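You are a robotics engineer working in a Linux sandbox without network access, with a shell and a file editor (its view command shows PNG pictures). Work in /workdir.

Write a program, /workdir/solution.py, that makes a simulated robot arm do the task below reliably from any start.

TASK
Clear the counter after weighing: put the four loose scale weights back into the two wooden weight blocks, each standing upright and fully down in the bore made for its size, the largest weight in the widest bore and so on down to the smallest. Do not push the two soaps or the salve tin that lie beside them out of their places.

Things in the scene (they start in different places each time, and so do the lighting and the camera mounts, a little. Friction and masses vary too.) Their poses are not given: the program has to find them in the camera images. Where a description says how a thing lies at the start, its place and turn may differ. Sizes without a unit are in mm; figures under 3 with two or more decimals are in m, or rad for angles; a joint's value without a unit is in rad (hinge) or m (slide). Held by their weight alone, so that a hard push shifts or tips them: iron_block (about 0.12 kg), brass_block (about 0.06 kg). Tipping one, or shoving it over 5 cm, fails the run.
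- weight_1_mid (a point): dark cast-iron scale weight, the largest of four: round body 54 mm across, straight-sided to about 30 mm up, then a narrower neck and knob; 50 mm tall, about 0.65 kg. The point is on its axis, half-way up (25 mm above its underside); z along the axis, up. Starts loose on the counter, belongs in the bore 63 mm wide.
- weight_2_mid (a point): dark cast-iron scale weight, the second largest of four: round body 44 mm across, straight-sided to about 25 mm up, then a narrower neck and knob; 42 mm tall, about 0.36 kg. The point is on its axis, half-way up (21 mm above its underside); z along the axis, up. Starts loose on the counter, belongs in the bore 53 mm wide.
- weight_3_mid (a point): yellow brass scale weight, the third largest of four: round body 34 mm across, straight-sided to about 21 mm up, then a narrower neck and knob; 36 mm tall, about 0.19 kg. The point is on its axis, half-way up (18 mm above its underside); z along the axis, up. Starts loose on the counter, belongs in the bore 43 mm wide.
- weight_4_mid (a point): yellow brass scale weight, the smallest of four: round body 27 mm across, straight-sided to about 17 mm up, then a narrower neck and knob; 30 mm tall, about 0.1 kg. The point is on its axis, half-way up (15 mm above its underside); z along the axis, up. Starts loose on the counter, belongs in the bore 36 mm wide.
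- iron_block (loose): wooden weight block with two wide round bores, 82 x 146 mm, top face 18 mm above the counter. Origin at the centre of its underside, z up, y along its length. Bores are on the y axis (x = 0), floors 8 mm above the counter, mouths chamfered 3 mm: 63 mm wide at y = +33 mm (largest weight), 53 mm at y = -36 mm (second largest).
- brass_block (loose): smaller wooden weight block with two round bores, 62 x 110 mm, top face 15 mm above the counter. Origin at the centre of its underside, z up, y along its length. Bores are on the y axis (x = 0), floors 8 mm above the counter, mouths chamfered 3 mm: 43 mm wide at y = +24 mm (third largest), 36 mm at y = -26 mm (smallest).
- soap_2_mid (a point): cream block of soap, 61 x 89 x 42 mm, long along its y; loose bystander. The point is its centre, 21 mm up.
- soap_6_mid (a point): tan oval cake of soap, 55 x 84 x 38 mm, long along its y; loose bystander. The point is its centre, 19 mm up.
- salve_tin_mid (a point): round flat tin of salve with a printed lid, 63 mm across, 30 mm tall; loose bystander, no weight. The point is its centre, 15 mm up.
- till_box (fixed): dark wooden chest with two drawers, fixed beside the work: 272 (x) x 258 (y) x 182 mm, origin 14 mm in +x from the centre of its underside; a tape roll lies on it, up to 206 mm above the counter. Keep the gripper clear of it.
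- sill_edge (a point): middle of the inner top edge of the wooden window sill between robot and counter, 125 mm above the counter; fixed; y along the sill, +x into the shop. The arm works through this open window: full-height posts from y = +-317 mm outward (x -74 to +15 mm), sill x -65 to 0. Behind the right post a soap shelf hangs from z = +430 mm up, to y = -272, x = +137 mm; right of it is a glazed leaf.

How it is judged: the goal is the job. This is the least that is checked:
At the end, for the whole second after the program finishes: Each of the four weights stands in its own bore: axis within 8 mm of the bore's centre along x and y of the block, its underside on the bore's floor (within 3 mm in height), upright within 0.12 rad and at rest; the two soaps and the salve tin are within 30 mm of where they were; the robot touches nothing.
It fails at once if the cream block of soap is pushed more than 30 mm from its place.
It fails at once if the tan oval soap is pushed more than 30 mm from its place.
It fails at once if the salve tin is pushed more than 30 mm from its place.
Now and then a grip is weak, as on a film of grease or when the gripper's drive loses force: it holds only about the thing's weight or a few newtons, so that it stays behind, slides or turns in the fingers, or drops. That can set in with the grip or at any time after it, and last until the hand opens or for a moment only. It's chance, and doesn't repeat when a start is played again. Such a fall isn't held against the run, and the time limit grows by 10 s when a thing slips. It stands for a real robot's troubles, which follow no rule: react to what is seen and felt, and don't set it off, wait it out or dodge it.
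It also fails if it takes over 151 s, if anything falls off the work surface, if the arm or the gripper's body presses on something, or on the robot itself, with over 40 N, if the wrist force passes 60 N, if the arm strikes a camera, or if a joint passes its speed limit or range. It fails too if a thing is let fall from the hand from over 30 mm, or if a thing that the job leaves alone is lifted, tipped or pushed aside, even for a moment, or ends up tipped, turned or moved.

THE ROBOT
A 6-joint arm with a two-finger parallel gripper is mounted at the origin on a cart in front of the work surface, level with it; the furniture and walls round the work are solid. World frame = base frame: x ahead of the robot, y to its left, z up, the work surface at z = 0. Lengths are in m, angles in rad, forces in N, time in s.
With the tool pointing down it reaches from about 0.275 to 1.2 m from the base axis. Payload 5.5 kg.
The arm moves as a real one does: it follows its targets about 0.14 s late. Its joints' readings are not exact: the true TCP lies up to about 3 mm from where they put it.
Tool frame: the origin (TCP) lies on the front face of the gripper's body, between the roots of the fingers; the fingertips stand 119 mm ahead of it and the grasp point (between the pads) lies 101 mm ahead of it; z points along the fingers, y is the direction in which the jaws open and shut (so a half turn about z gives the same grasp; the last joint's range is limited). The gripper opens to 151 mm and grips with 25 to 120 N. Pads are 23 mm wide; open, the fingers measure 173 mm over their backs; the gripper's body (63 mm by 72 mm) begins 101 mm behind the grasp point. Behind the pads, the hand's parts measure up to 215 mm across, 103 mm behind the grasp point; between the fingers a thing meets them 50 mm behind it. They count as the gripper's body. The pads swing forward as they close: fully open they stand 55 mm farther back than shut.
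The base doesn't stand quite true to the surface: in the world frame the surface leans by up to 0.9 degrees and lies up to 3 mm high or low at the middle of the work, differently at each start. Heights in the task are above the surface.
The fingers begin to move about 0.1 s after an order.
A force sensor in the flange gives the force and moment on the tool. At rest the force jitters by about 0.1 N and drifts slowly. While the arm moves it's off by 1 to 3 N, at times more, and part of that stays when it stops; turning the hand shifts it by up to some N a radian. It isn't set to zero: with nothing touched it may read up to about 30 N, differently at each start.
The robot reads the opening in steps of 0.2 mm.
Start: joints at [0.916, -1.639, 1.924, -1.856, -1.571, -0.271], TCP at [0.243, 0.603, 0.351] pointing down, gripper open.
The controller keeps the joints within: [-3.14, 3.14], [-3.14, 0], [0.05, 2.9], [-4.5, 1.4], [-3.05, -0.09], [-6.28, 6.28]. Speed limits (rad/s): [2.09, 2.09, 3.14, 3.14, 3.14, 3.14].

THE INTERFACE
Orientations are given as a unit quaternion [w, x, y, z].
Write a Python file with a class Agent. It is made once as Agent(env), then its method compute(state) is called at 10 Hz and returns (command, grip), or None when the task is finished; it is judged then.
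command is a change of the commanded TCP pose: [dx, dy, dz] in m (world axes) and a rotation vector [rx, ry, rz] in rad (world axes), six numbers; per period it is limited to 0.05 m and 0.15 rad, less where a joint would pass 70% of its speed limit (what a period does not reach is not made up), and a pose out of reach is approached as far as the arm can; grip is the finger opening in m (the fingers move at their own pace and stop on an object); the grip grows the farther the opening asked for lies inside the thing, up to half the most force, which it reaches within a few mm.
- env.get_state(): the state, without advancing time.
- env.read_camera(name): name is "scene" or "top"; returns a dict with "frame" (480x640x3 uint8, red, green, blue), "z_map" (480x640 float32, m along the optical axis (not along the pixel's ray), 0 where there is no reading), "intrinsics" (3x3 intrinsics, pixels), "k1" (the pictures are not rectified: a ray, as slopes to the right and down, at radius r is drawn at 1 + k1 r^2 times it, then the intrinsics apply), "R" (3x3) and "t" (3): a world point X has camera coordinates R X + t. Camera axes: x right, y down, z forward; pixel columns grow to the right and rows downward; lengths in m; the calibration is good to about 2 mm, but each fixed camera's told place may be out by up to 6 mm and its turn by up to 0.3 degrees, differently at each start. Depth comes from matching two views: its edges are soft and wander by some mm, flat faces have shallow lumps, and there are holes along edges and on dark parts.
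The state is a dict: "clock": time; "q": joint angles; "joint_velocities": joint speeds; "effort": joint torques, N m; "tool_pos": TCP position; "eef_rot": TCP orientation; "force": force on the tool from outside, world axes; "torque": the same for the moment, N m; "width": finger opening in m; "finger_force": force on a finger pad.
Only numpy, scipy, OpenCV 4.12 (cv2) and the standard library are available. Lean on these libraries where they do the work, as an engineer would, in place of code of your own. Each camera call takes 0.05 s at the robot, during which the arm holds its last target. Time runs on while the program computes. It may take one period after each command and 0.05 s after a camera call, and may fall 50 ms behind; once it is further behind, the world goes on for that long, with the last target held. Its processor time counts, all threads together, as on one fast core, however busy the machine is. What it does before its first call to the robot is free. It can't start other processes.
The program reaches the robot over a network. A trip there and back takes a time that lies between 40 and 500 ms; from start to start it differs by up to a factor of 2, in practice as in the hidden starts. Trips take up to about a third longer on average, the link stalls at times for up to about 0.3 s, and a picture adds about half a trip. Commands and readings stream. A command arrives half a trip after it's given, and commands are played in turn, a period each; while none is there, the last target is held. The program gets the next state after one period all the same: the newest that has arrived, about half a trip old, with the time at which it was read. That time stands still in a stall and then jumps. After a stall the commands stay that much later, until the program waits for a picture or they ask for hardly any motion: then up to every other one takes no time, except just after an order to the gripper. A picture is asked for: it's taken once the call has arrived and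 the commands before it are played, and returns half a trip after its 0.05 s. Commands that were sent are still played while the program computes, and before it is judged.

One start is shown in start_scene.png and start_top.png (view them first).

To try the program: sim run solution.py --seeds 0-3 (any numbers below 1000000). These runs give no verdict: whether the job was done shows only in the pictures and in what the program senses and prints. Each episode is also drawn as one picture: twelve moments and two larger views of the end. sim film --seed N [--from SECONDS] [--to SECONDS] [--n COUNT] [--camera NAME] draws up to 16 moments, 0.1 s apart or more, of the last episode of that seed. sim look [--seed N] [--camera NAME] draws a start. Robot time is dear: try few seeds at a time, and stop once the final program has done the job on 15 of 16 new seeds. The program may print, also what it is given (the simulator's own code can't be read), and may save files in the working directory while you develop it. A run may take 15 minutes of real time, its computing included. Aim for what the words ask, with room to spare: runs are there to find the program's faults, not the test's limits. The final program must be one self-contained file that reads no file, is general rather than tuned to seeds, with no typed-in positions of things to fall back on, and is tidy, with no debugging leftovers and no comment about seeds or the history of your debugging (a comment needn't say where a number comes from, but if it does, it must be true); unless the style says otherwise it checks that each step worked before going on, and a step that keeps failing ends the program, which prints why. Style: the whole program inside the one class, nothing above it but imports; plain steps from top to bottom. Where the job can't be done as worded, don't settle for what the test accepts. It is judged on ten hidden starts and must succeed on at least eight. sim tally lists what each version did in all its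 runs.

View /workdir/start_scene.png

View /workdir/start_top.png

```bash
cd /workdir; ls -la; sim --help; sim run --help; nproc; python3 -V
```

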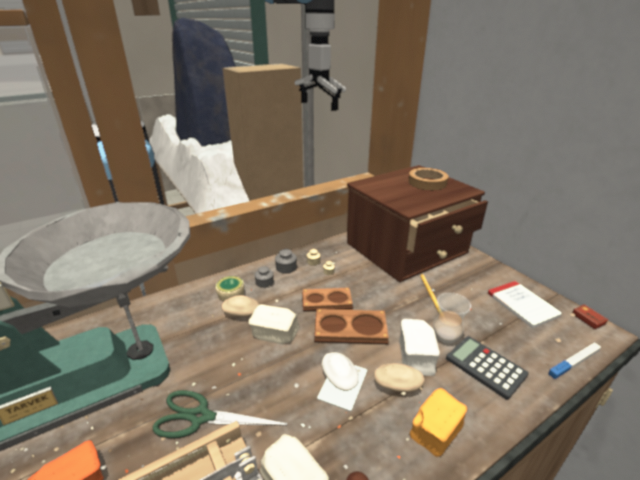

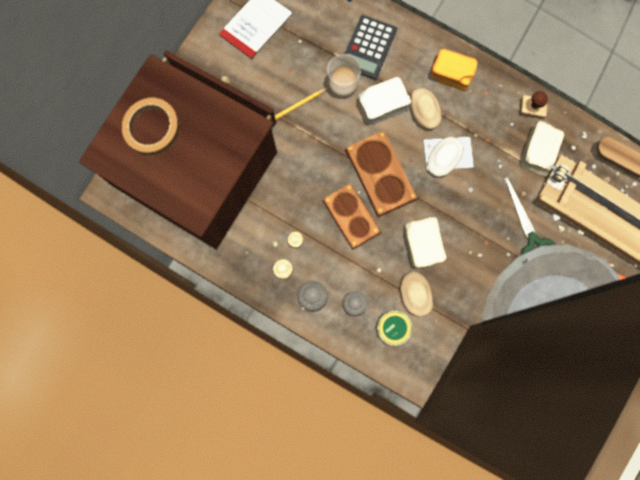

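```text
total 864
drwxr-xr-x  3 agent agent   4096 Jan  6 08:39 .
drwxr-xr-x 23 root  root    4096 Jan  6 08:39 ..
drwxr-xr-x  2 agent agent   4096 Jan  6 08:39 pics
-rw-r--r--  1 agent agent 363330 Jan  1  1970 start_scene.png
-rw-r--r--  1 agent agent 505822 Jan  1  1970 start_top.png
usage: sim [-h] {run,look,film,tally} ...

positional arguments:
  {run,look,film,tally}

options:
  -h, --help            show this help message and exit
usage: sim run [-h] [--seeds SEEDS] [--film] program

positional arguments:
  program

options:
  -h, --help     show this help message and exit
  --seeds SEEDS
  --film
4
Python 3.13.15
```

```bash
cd /workdir; mkdir -p data; cat > probe.py <<'E'
import numpy as np, pickle, os, time, glob
class Agent:
    def __init__(s, env):
        s.env=env
    def compute(s, st):
        out={'st':st}
        for k in range(3):
            for n in ('top','scene'):
                out[n,k]=s.env.read_camera(n)
                print(n, s.env.get_state()['clock'])
        print(st)
        pickle.dump(out,open('data/p_%d.pkl'%(time.time_ns()),'wb'))
        print(os.getcwd())
        return None
E
sim run probe.py --seeds 0-3; ls -la data pics; sim look --help
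```

```text
seed 0: ran (2.32 s)
  peaks (forces smoothed over 0.04 s; joint_speed as a share of its limit): {'wrist_N': 0.04, 'joint_speed': 0.0}
  printed:
    top 0.125
    scene 0.2667
    top 0.4583
    scene 0.6083
    top 0.8167
    scene 0.975
    {'clock': 0.0, 'q': array([ 0.91597981, -1.63871113,  1.92423878, -1.85629226, -1.57079941,
           -0.27105254]), 'joint_velocities': array([ 0.00183348, -0.00139784, -0.00415508, -0.00169251, -0.00386611,
            0.00016822]), 'effort': array([ 6.84824716e-04, -4.13809727e+01, -4.70498480e+01, -4.49377534e+00,
           -1.50257126e-02,  3.67986634e-03]), 'tool_pos': array([0.24339995, 0.60270262, 0.35069102]), 'eef_rot': array([ 6.48468262e-06,  8.28979285e-01,  5.59279308e-01, -1.45488621e-05]), 'force': array([ 2.92523207,  5.13295729, -8.56648788]), 'torque': array([ 0.12582129, -0.16719438, -0.05657344]), 'finger_force': 0.0, 'width': 0.150894}
    /workdir
seed 1: ran (2.26 s)
  peaks (forces smoothed over 0.04 s; joint_speed as a share of its limit): {'wrist_N': 0.04, 'joint_speed': 0.0}
  printed:
    top 0.1167
    scene 0.2833
    top 0.4583
    scene 0.6083
    top 0.7667
    scene 0.925
    {'clock': 0.0, 'q': array([ 0.91600444, -1.63868864,  1.92420442, -1.85631679, -1.5707927 ,
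           -0.27098746]), 'joint_velocities': array([-0.00087076,  0.00093279, -0.00334643, -0.00028405,  0.00432109,
            0.00315064]), 'effort': array([-6.71260669e-01, -4.01711159e+01, -4.72741394e+01, -4.53857835e+00,
           -1.81836724e-02,  8.58876372e-03]), 'tool_pos': array([0.24339938, 0.60273029, 0.35070282]), 'eef_rot': array([-2.45973198e-06,  8.28990595e-01,  5.59262545e-01,  1.64294243e-06]), 'force': array([ 0.62919028, -5.24228981, -2.2183982 ]), 'torque': array([-0.05030843,  0.02370766, -0.06016697]), 'finger_force': 0.0, 'width': 0.150894}
    /workdir
seed 2: ran (2.45 s)
  peaks (forces smoothed over 0.04 s; joint_speed as a share of its limit): {'wrist_N': 0.05, 'joint_speed': 0.0}
  printed:
    top 0.225
    scene 0.4
    top 0.5917
    scene 0.7417
    top 0.925
    scene 1.1
    {'clock': 0.0, 'q': array([ 0.91603745, -1.63868767,  1.9242203 , -1.85629466, -1.5708192 ,
           -0.270968  ]), 'joint_velocities': array([-0.00136484, -0.00170782,  0.00227148,  0.00173636,  0.00190237,
           -0.00270878]), 'effort': array([ 1.55553306e-01, -4.16822813e+01, -4.69952067e+01, -4.48280061e+00,
           -1.13527923e-02, -6.67401230e-03]), 'tool_pos': array([0.24337743, 0.60272343, 0.35068895]), 'eef_rot': array([ 1.62818458e-05,  8.28986806e-01,  5.59268161e-01, -1.26412538e-05]), 'force': array([-0.2230869 , -1.71078758, -7.44437784]), 'torque': array([ 0.06610932,  0.10052905, -0.02421899]), 'finger_force': 0.0, 'width': 0.150894}
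    /workdir
seed 3: ran (2.36 s)
  peaks (forces smoothed over 0.04 s; joint_speed as a share of its limit): {'wrist_N': 0.05, 'joint_speed': 0.0}
  printed:
    top 0.1333
    scene 0.3083
    top 0.4833
    scene 0.6583
    top 0.825
    scene 1.0167
    {'clock': 0.0, 'q': array([ 0.91601348, -1.6386921 ,  1.92419557, -1.85629724, -1.57075954,
           -0.2710006 ]), 'joint_velocities': array([-0.00190005,  0.00183059,  0.0010307 ,  0.00159132, -0.00060864,
           -0.00182535]), 'effort': array([ 7.85816315e-01, -4.19144312e+01, -4.69527647e+01, -4.46365486e+00,
            3.48861197e-02, -1.39861072e-03]), 'tool_pos': array([0.24338522, 0.60273645, 0.35070856]), 'eef_rot': array([-1.70393251e-05,  8.28984393e-01,  5.59271737e-01, -7.03826932e-06]), 'force': array([2.52885766, 0.22545621, 0.69639022]), 'torque': array([ 0.00284531, -0.03488557, -0.01250244]), 'finger_force': 0.0, 'width': 0.150894}
    /workdir
4 run
data:
total 50424
drwxr-xr-x 2 agent agent     4096 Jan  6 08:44 .
drwxr-xr-x 4 agent agent     4096 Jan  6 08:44 ..
-rw-r--r-- 1 agent agent 12905549 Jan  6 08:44 p_1799225071939694957.pkl
-rw-r--r-- 1 agent agent 12905549 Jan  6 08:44 p_1799225072220389611.pkl
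-rw-r--r-- 1 agent agent 12905549 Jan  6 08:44 p_1799225072536300164.pkl
-rw-r--r-- 1 agent agent 12905549 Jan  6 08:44 p_1799225072542696112.pkl

pics:
total 8
drwxr-xr-x 2 agent agent 4096 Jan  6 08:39 .
drwxr-xr-x 4 agent agent 4096 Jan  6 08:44 ..
usage: sim look [-h] [--seed SEED] [--camera CAMERA]

options:
  -h, --help       show this help message and exit
  --seed SEED
  --camera CAMERA
```

```bash
cd /workdir; cat > look.py <<'E'
import pickle,glob,numpy as np,cv2
np.set_printoptions(precision=4,suppress=True)
def cloud(c):
    K=c['intrinsics'];v,u=np.mgrid[:480,:640]
    p=cv2.undistortPoints(np.stack([u,v],-1).reshape(-1,1,2).astype(float),np.array(K),np.array([c['k1'],0,0,0.])).reshape(480,640,2)
    z=c['z_map'][...,None]
    return (np.concatenate([p*z,z],-1)-c['t'])@c['R']
if __name__=='__main__':
  rows=[]
  for i,f in enumerate(sorted(glob.glob('data/p_*'))):
    d=pickle.load(open(f,'rb'))
    row=[]
    for n in ('top','scene'):
        c=d[n,0]
        print(n,c['intrinsics'].ravel(),c['k1'],-c['R'].T@c['t'],c['R'][2],c.keys())
        P=cloud(c); h=cv2.applyColorMap(np.clip((P[...,2]+.015)/.08*255,0,255).astype(np.uint8),cv2.COLORMAP_TURBO); h[c['z_map']==0]=0
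        row+=[c['frame'][...,::-1],h]
        print(np.nanstd((d[n,0]['z_map']-d[n,1]['z_map'])[(d[n,0]['z_map']>0)&(d[n,1]['z_map']>0)]), np.median(np.abs(d[n,0]['z_map']-d[n,1]['z_map'])))
    cv2.imwrite(f'v{i}.png',np.vstack([np.hstack(row[:2]),np.hstack(row[2:])]))
E
python3 look.py; ls pics
```

View /workdir/v0.png

View /workdir/v1.png

View /workdir/v2.png

```text
top [762.7811   0.     318.7462   0.     762.7811 241.0171   0.       0.
   1.    ] -0.3146924956234802 [0.3214 0.0429 1.4113] [ 0.1543  0.0069 -0.988 ] dict_keys(['frame', 'z_map', 'intrinsics', 'k1', 'R', 't'])
0.0075099454 0.002984643
scene [379.9646   0.     319.258    0.     379.9646 239.4016   0.       0.
   1.    ] -0.022716928323715437 [ 0.8608 -0.5864  0.567 ] [-0.3852  0.7489 -0.5393] dict_keys(['frame', 'z_map', 'intrinsics', 'k1', 'R', 't'])
0.0064608147 0.0019254088
top [762.7811   0.     318.7462   0.     762.7811 241.0171   0.       0.
   1.    ] -0.3146924956234802 [0.3582 0.0581 1.3951] [ 0.12   -0.0075 -0.9927] dict_keys(['frame', 'z_map', 'intrinsics', 'k1', 'R', 't'])
0.0070828665 0.0029637814
scene [379.9646   0.     319.258    0.     379.9646 239.4016   0.       0.
   1.    ] -0.022716928323715437 [ 0.8874 -0.5765  0.5531] [-0.3835  0.7476 -0.5422] dict_keys(['frame', 'z_map', 'intrinsics', 'k1', 'R', 't'])
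0.0055470513 0.001907587
top [762.7811   0.     318.7462   0.     762.7811 241.0171   0.       0.
   1.    ] -0.3146924956234802 [0.3415 0.056  1.4003] [ 0.1564  0.0065 -0.9877] dict_keys(['frame', 'z_map', 'intrinsics', 'k1', 'R', 't'])
0.0077300956 0.0026466846
scene [379.9646   0.     319.258    0.     379.9646 239.4016   0.       0.
   1.    ] -0.022716928323715437 [ 0.8645 -0.6     0.5516] [-0.4063  0.7479 -0.525 ] dict_keys(['frame', 'z_map', 'intrinsics', 'k1', 'R', 't'])
0.0056756525 0.0018576086
top [762.7811   0.     318.7462   0.     762.7811 241.0171   0.       0.
   1.    ] -0.3146924956234802 [0.3235 0.0347 1.4206] [ 0.1551  0.013  -0.9878] dict_keys(['frame', 'z_map', 'intrinsics', 'k1', 'R', 't'])
0.007066642 0.0024276823
scene [379.9646   0.     319.258    0.     379.9646 239.4016   0.       0.
   1.    ] -0.022716928323715437 [ 0.8582 -0.6014  0.5565] [-0.3877  0.7439 -0.5442] dict_keys(['frame', 'z_map', 'intrinsics', 'k1', 'R', 't'])
0.006257978 0.0018972754
```

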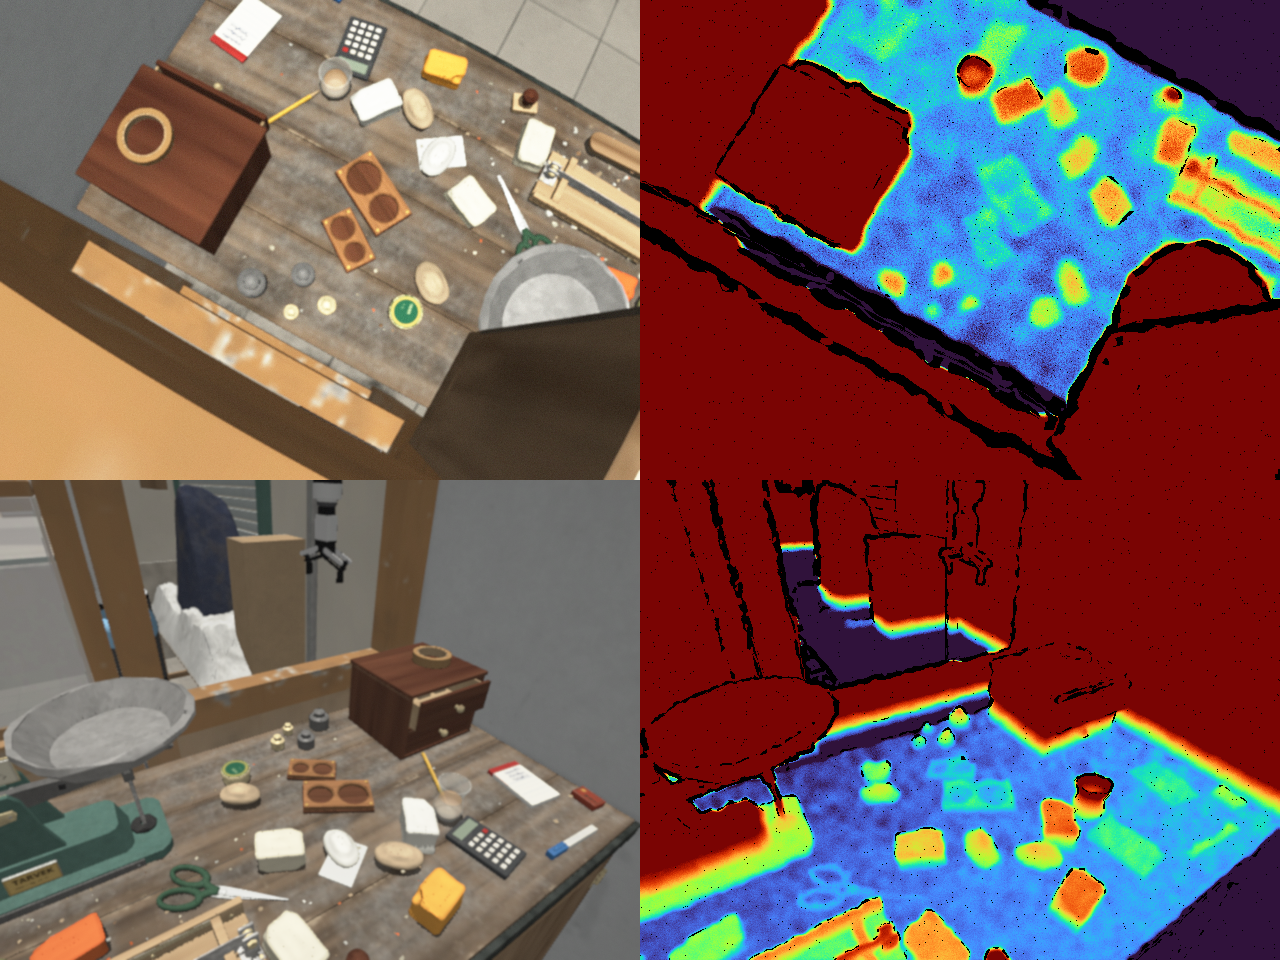

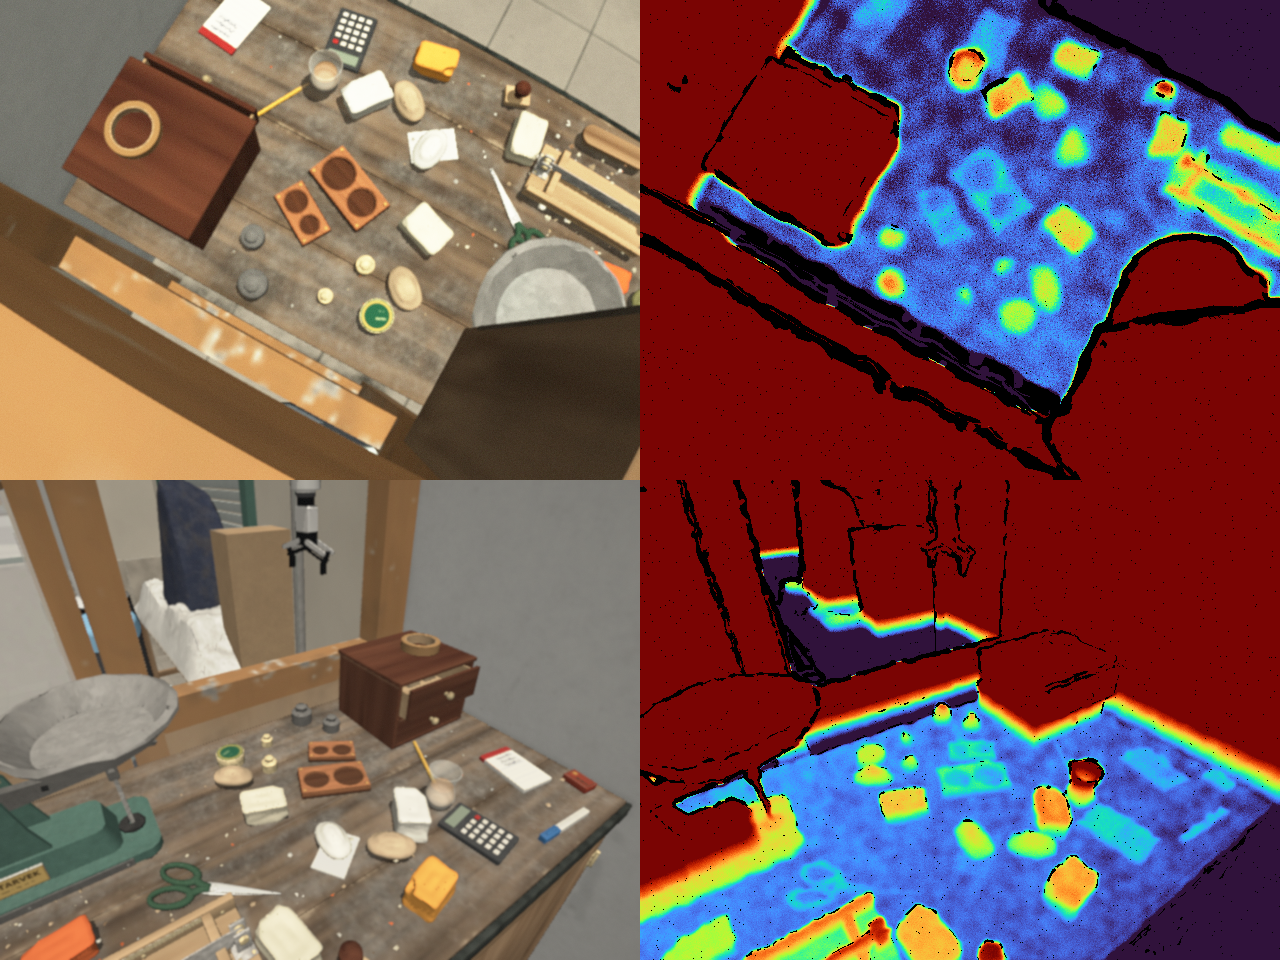

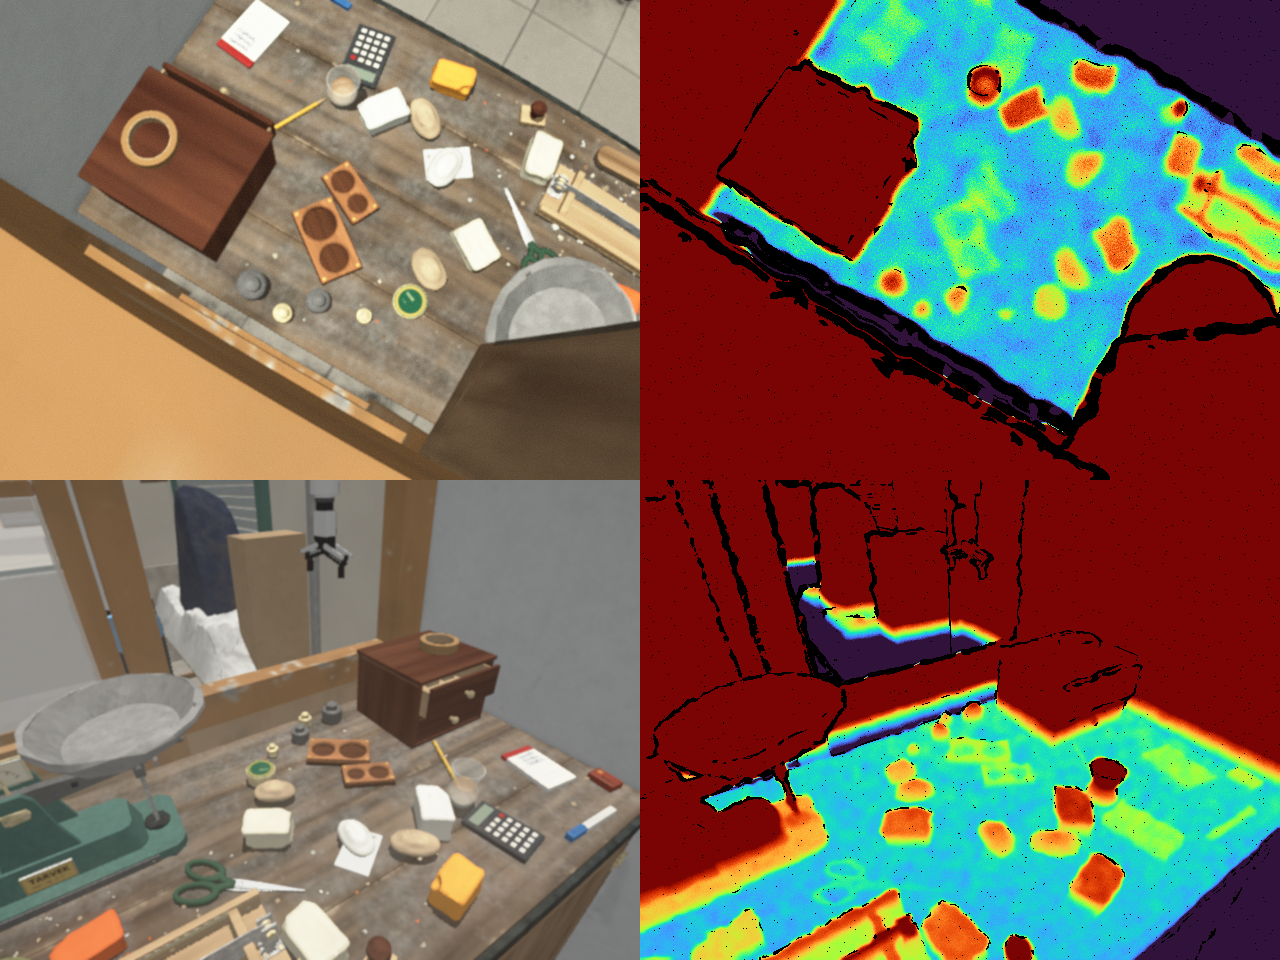

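```bash
cd /workdir; cat > look2.py <<'E'
from look import *
import matplotlib
E
python3 -c "import matplotlib" ; cat > look2.py <<'E'
from look import *
def proj(c,X):
    p=X@c['R'].T+c['t'];s=p[...,:2]/p[...,2:];s=s*(1+c['k1']*(s**2).sum(-1,keepdims=True));K=c['intrinsics']
    return s*[K[0,0],K[1,1]]+[K[0,2],K[1,2]]
if __name__=='__main__':
  ims=[]
  for i,f in enumerate(sorted(glob.glob('data/p_*'))):
    d=pickle.load(open(f,'rb'))
    x,y=np.meshgrid(np.arange(.9,.3,-.001),np.arange(.35,-.35,-.001),indexing='ij')
    c=d['top',0]
    uv=proj(c,np.stack([x,y,0*x+.015],-1)).astype(np.float32)
    fr=np.mean([d['top',k]['frame'] for k in range(3)],0).astype(np.uint8)
    im=cv2.remap(fr[...,::-1],uv[...,0],uv[...,1],cv2.INTER_CUBIC)
    im[::100]=255;im[:,50::100]=255
    ims.append(im)
  cv2.imwrite('o.png',np.vstack([np.hstack(ims[:2]),np.hstack(ims[2:])]))
  d=pickle.load(open(sorted(glob.glob('data/p_*'))[0],'rb'))
  P=np.vstack([cloud(d[n,0])[d[n,0]['z_map']>0] for n in ('top','scene')])
  H=np.full((900,800),-.1);ij=((np.array([1.3,.8])-P[:,:2])/.002).astype(int);ok=(ij>=0).all(1)&(ij<[900,800]).all(1)&(P[:,2]<1.3)
  np.maximum.at(H,tuple(ij[ok].T),P[ok,2]);H=cv2.dilate(H,np.ones((2,2)))
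  h=cv2.applyColorMap(np.clip(H/1.2*255+20,0,255).astype(np.uint8),cv2.COLORMAP_TURBO);h[H==-.1]=0;h[::50,::2]=255;h[::2,::50]=255
  cv2.imwrite('h.png',h)
  a=cv2.resize(d['top',0]['frame'][130:350,210:480,::-1],None,fx=4,fy=4,interpolation=cv2.INTER_CUBIC)
  b=cv2.resize(d['scene',0]['frame'][210:340,200:416,::-1],None,fx=5,fy=5,interpolation=cv2.INTER_CUBIC)
  cv2.imwrite('z.png',np.vstack([a,b]))
E
python3 look2.py
```

View /workdir/o.png

View /workdir/h.png

View /workdir/z.png

```text
Traceback (most recent call last):
  File "<string>", line 1, in <module>
    import matplotlib
ModuleNotFoundError: No module named 'matplotlib'
```

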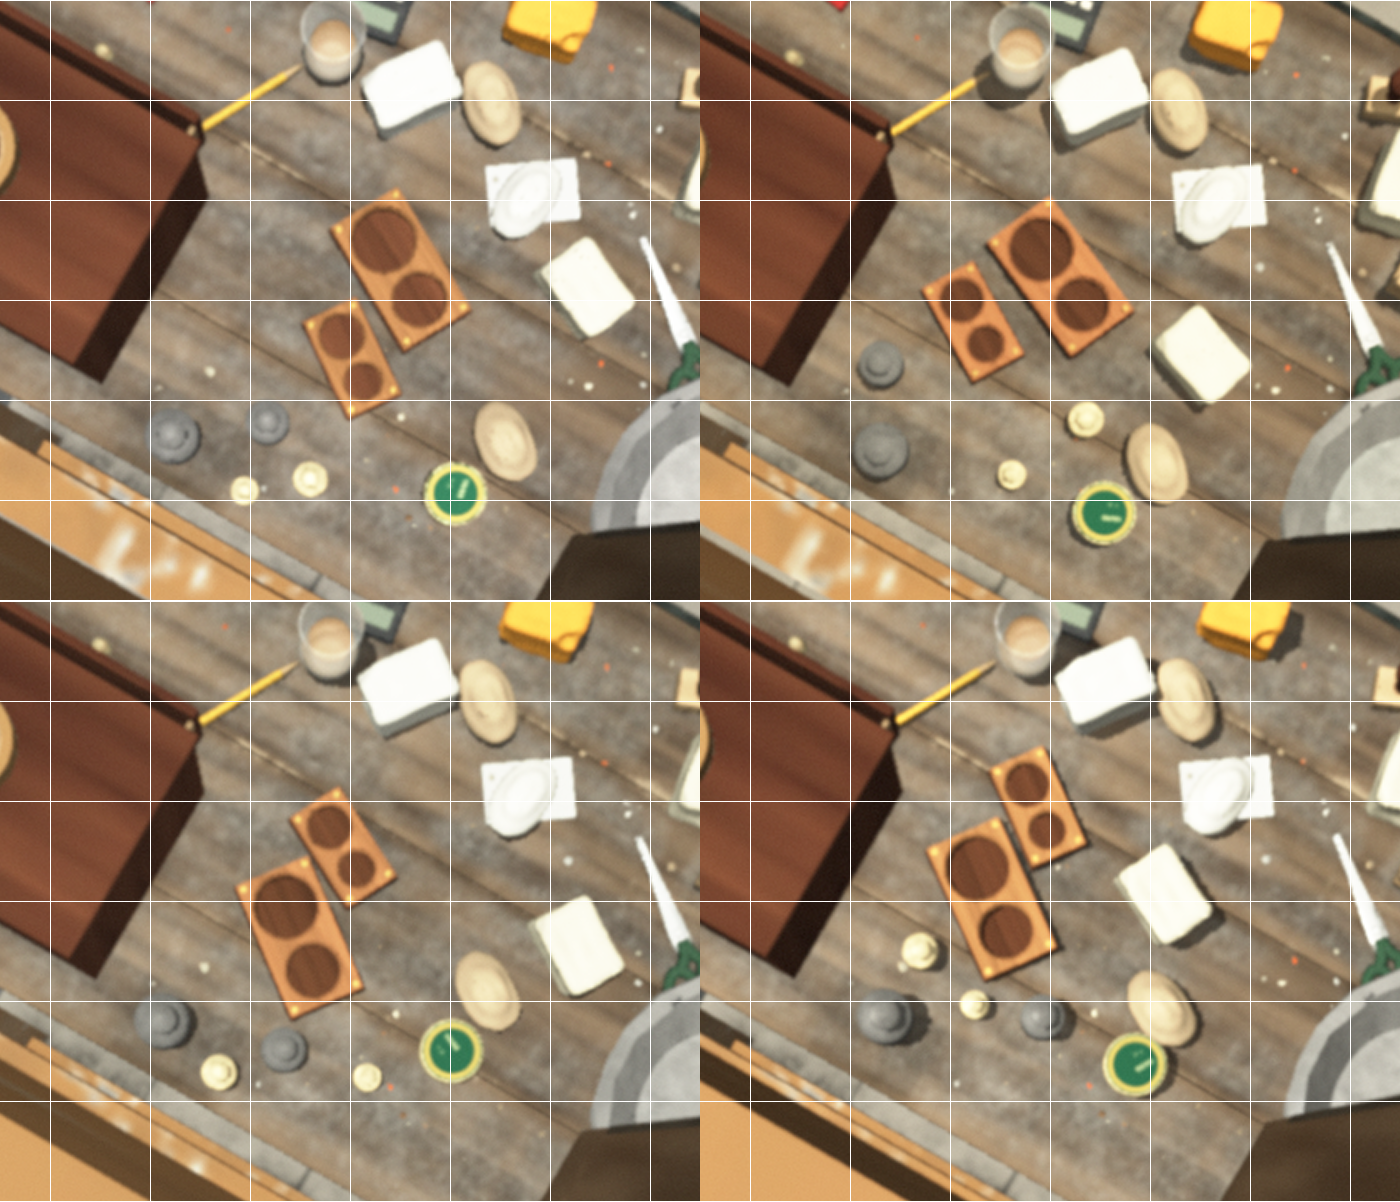

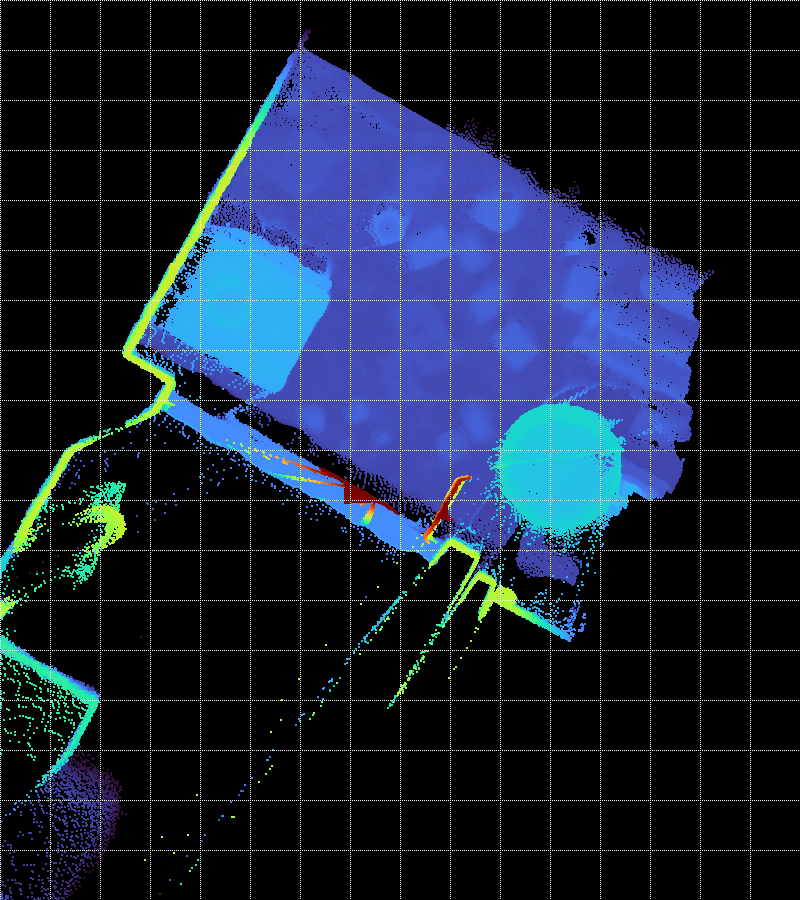

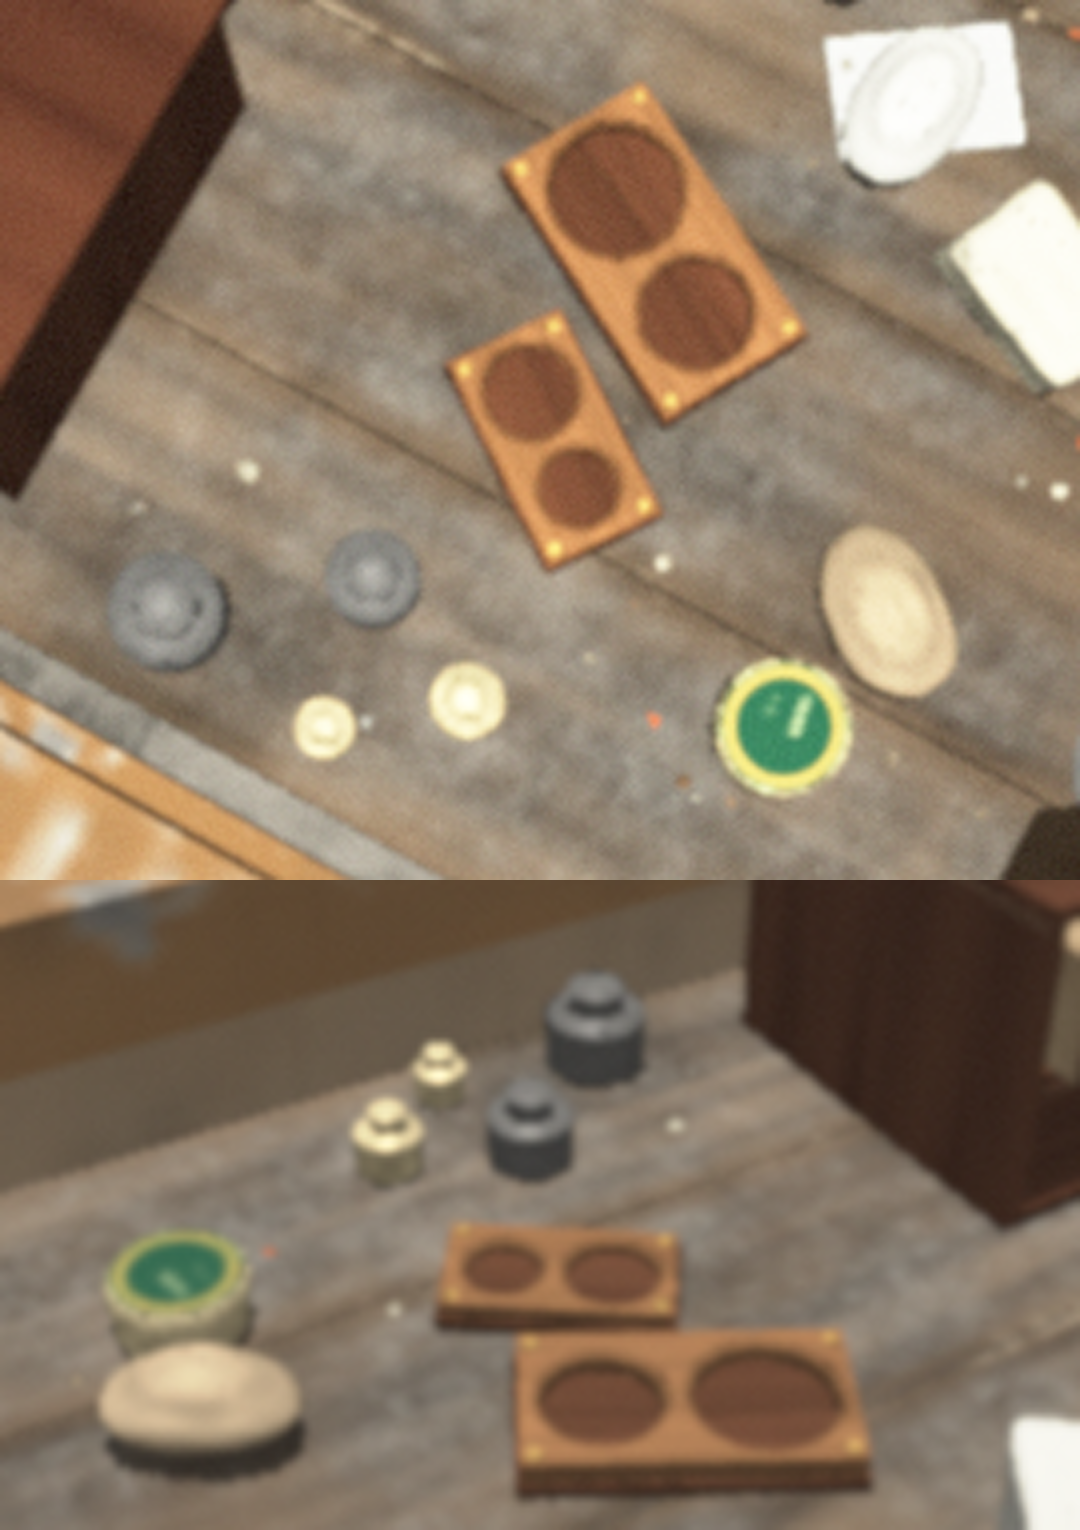

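```bash
cd /workdir; cat > k.py <<'E'
from look import *
from scipy.spatial.transform import Rotation as Ro
def fk(q):
    T=np.diag([-1.,-1,1,1]);o=[]
    for t,d,a,al in zip(q,[.1807,0,0,.17415,.11985,.11655],[0,-.6127,-.57155,0,0,0],[np.pi/2,0,0,np.pi/2,-np.pi/2,0]):
        c,s,ca,sa=np.cos(t),np.sin(t),np.cos(al),np.sin(al)
        T=T@np.array([[c,-s*ca,s*sa,a*c],[s,c*ca,-c*sa,a*s],[0,sa,ca,d],[0,0,0,1]]);o.append(T)
    return o
if __name__=='__main__':
  fs=sorted(glob.glob('data/p_*'))
  d=pickle.load(open(fs[0],'rb'));st=d['st']
  for T in fk(st['q']):print(T[:3,3])
  print(T[:3,:3],st['tool_pos'],Ro.from_quat(st['eef_rot'],scalar_first=True).as_matrix())
  ims=[]
  for f in fs:
    d=pickle.load(open(f,'rb'))
    im=np.zeros((700,700,3),np.uint8)
    for n,lo,hi,col in [('top',.115,.14,(90,90,90)),('top',.43,1.1,(255,100,0)),('scene',.04,.11,(0,255,0)),('scene',.33,.6,(0,0,255))]:
        P=cloud(d[n,0])[d[n,0]['z_map']>0];P=P[(P[:,2]>lo)&(P[:,2]<hi)]
        ij=((np.array([.7,.5])-P[:,:2])/.001).astype(int);ok=(ij>=0).all(1)&(ij<700).all(1);im[tuple(ij[ok].T)]=col
    im[::100,::3]=255;im[::3,::100]=255
    ims.append(im)
  cv2.imwrite('o.png',np.vstack([np.hstack(ims[:2]),np.hstack(ims[2:])]))
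E
python3 k.py; sed -i 's/range(3)/range(2)/; /print/d' probe.py; sim run probe.py --seeds 4-13 | grep seed; sim look --seed 0 --camera foo
```

View /workdir/o.png

```text
[0.     0.     0.1807]
[-0.0253 -0.033   0.792 ]
[0.3087 0.402  0.631 ]
[0.1705 0.5081 0.631 ]
[0.2435 0.6031 0.631 ]
[0.2435 0.6031 0.5145]
[[ 0.9273 -0.3744 -0.    ]
 [-0.3744 -0.9273  0.    ]
 [-0.     -0.     -1.    ]] [0.2434 0.6027 0.3507] [[ 0.3744  0.9273 -0.    ]
 [ 0.9273 -0.3744  0.    ]
 [ 0.     -0.     -1.    ]]
seed 4: ran (2.08 s)
seed 5: ran (2.18 s)
seed 6: ran (1.9 s)
seed 7: ran (2.18 s)
seed 8: ran (2.02 s)
seed 9: ran (2.03 s)
seed 10: ran (2.13 s)
seed 11: ran (2.18 s)
seed 12: ran (2.05 s)
seed 13: ran (2.14 s)
refused: cameras: scene, top
```

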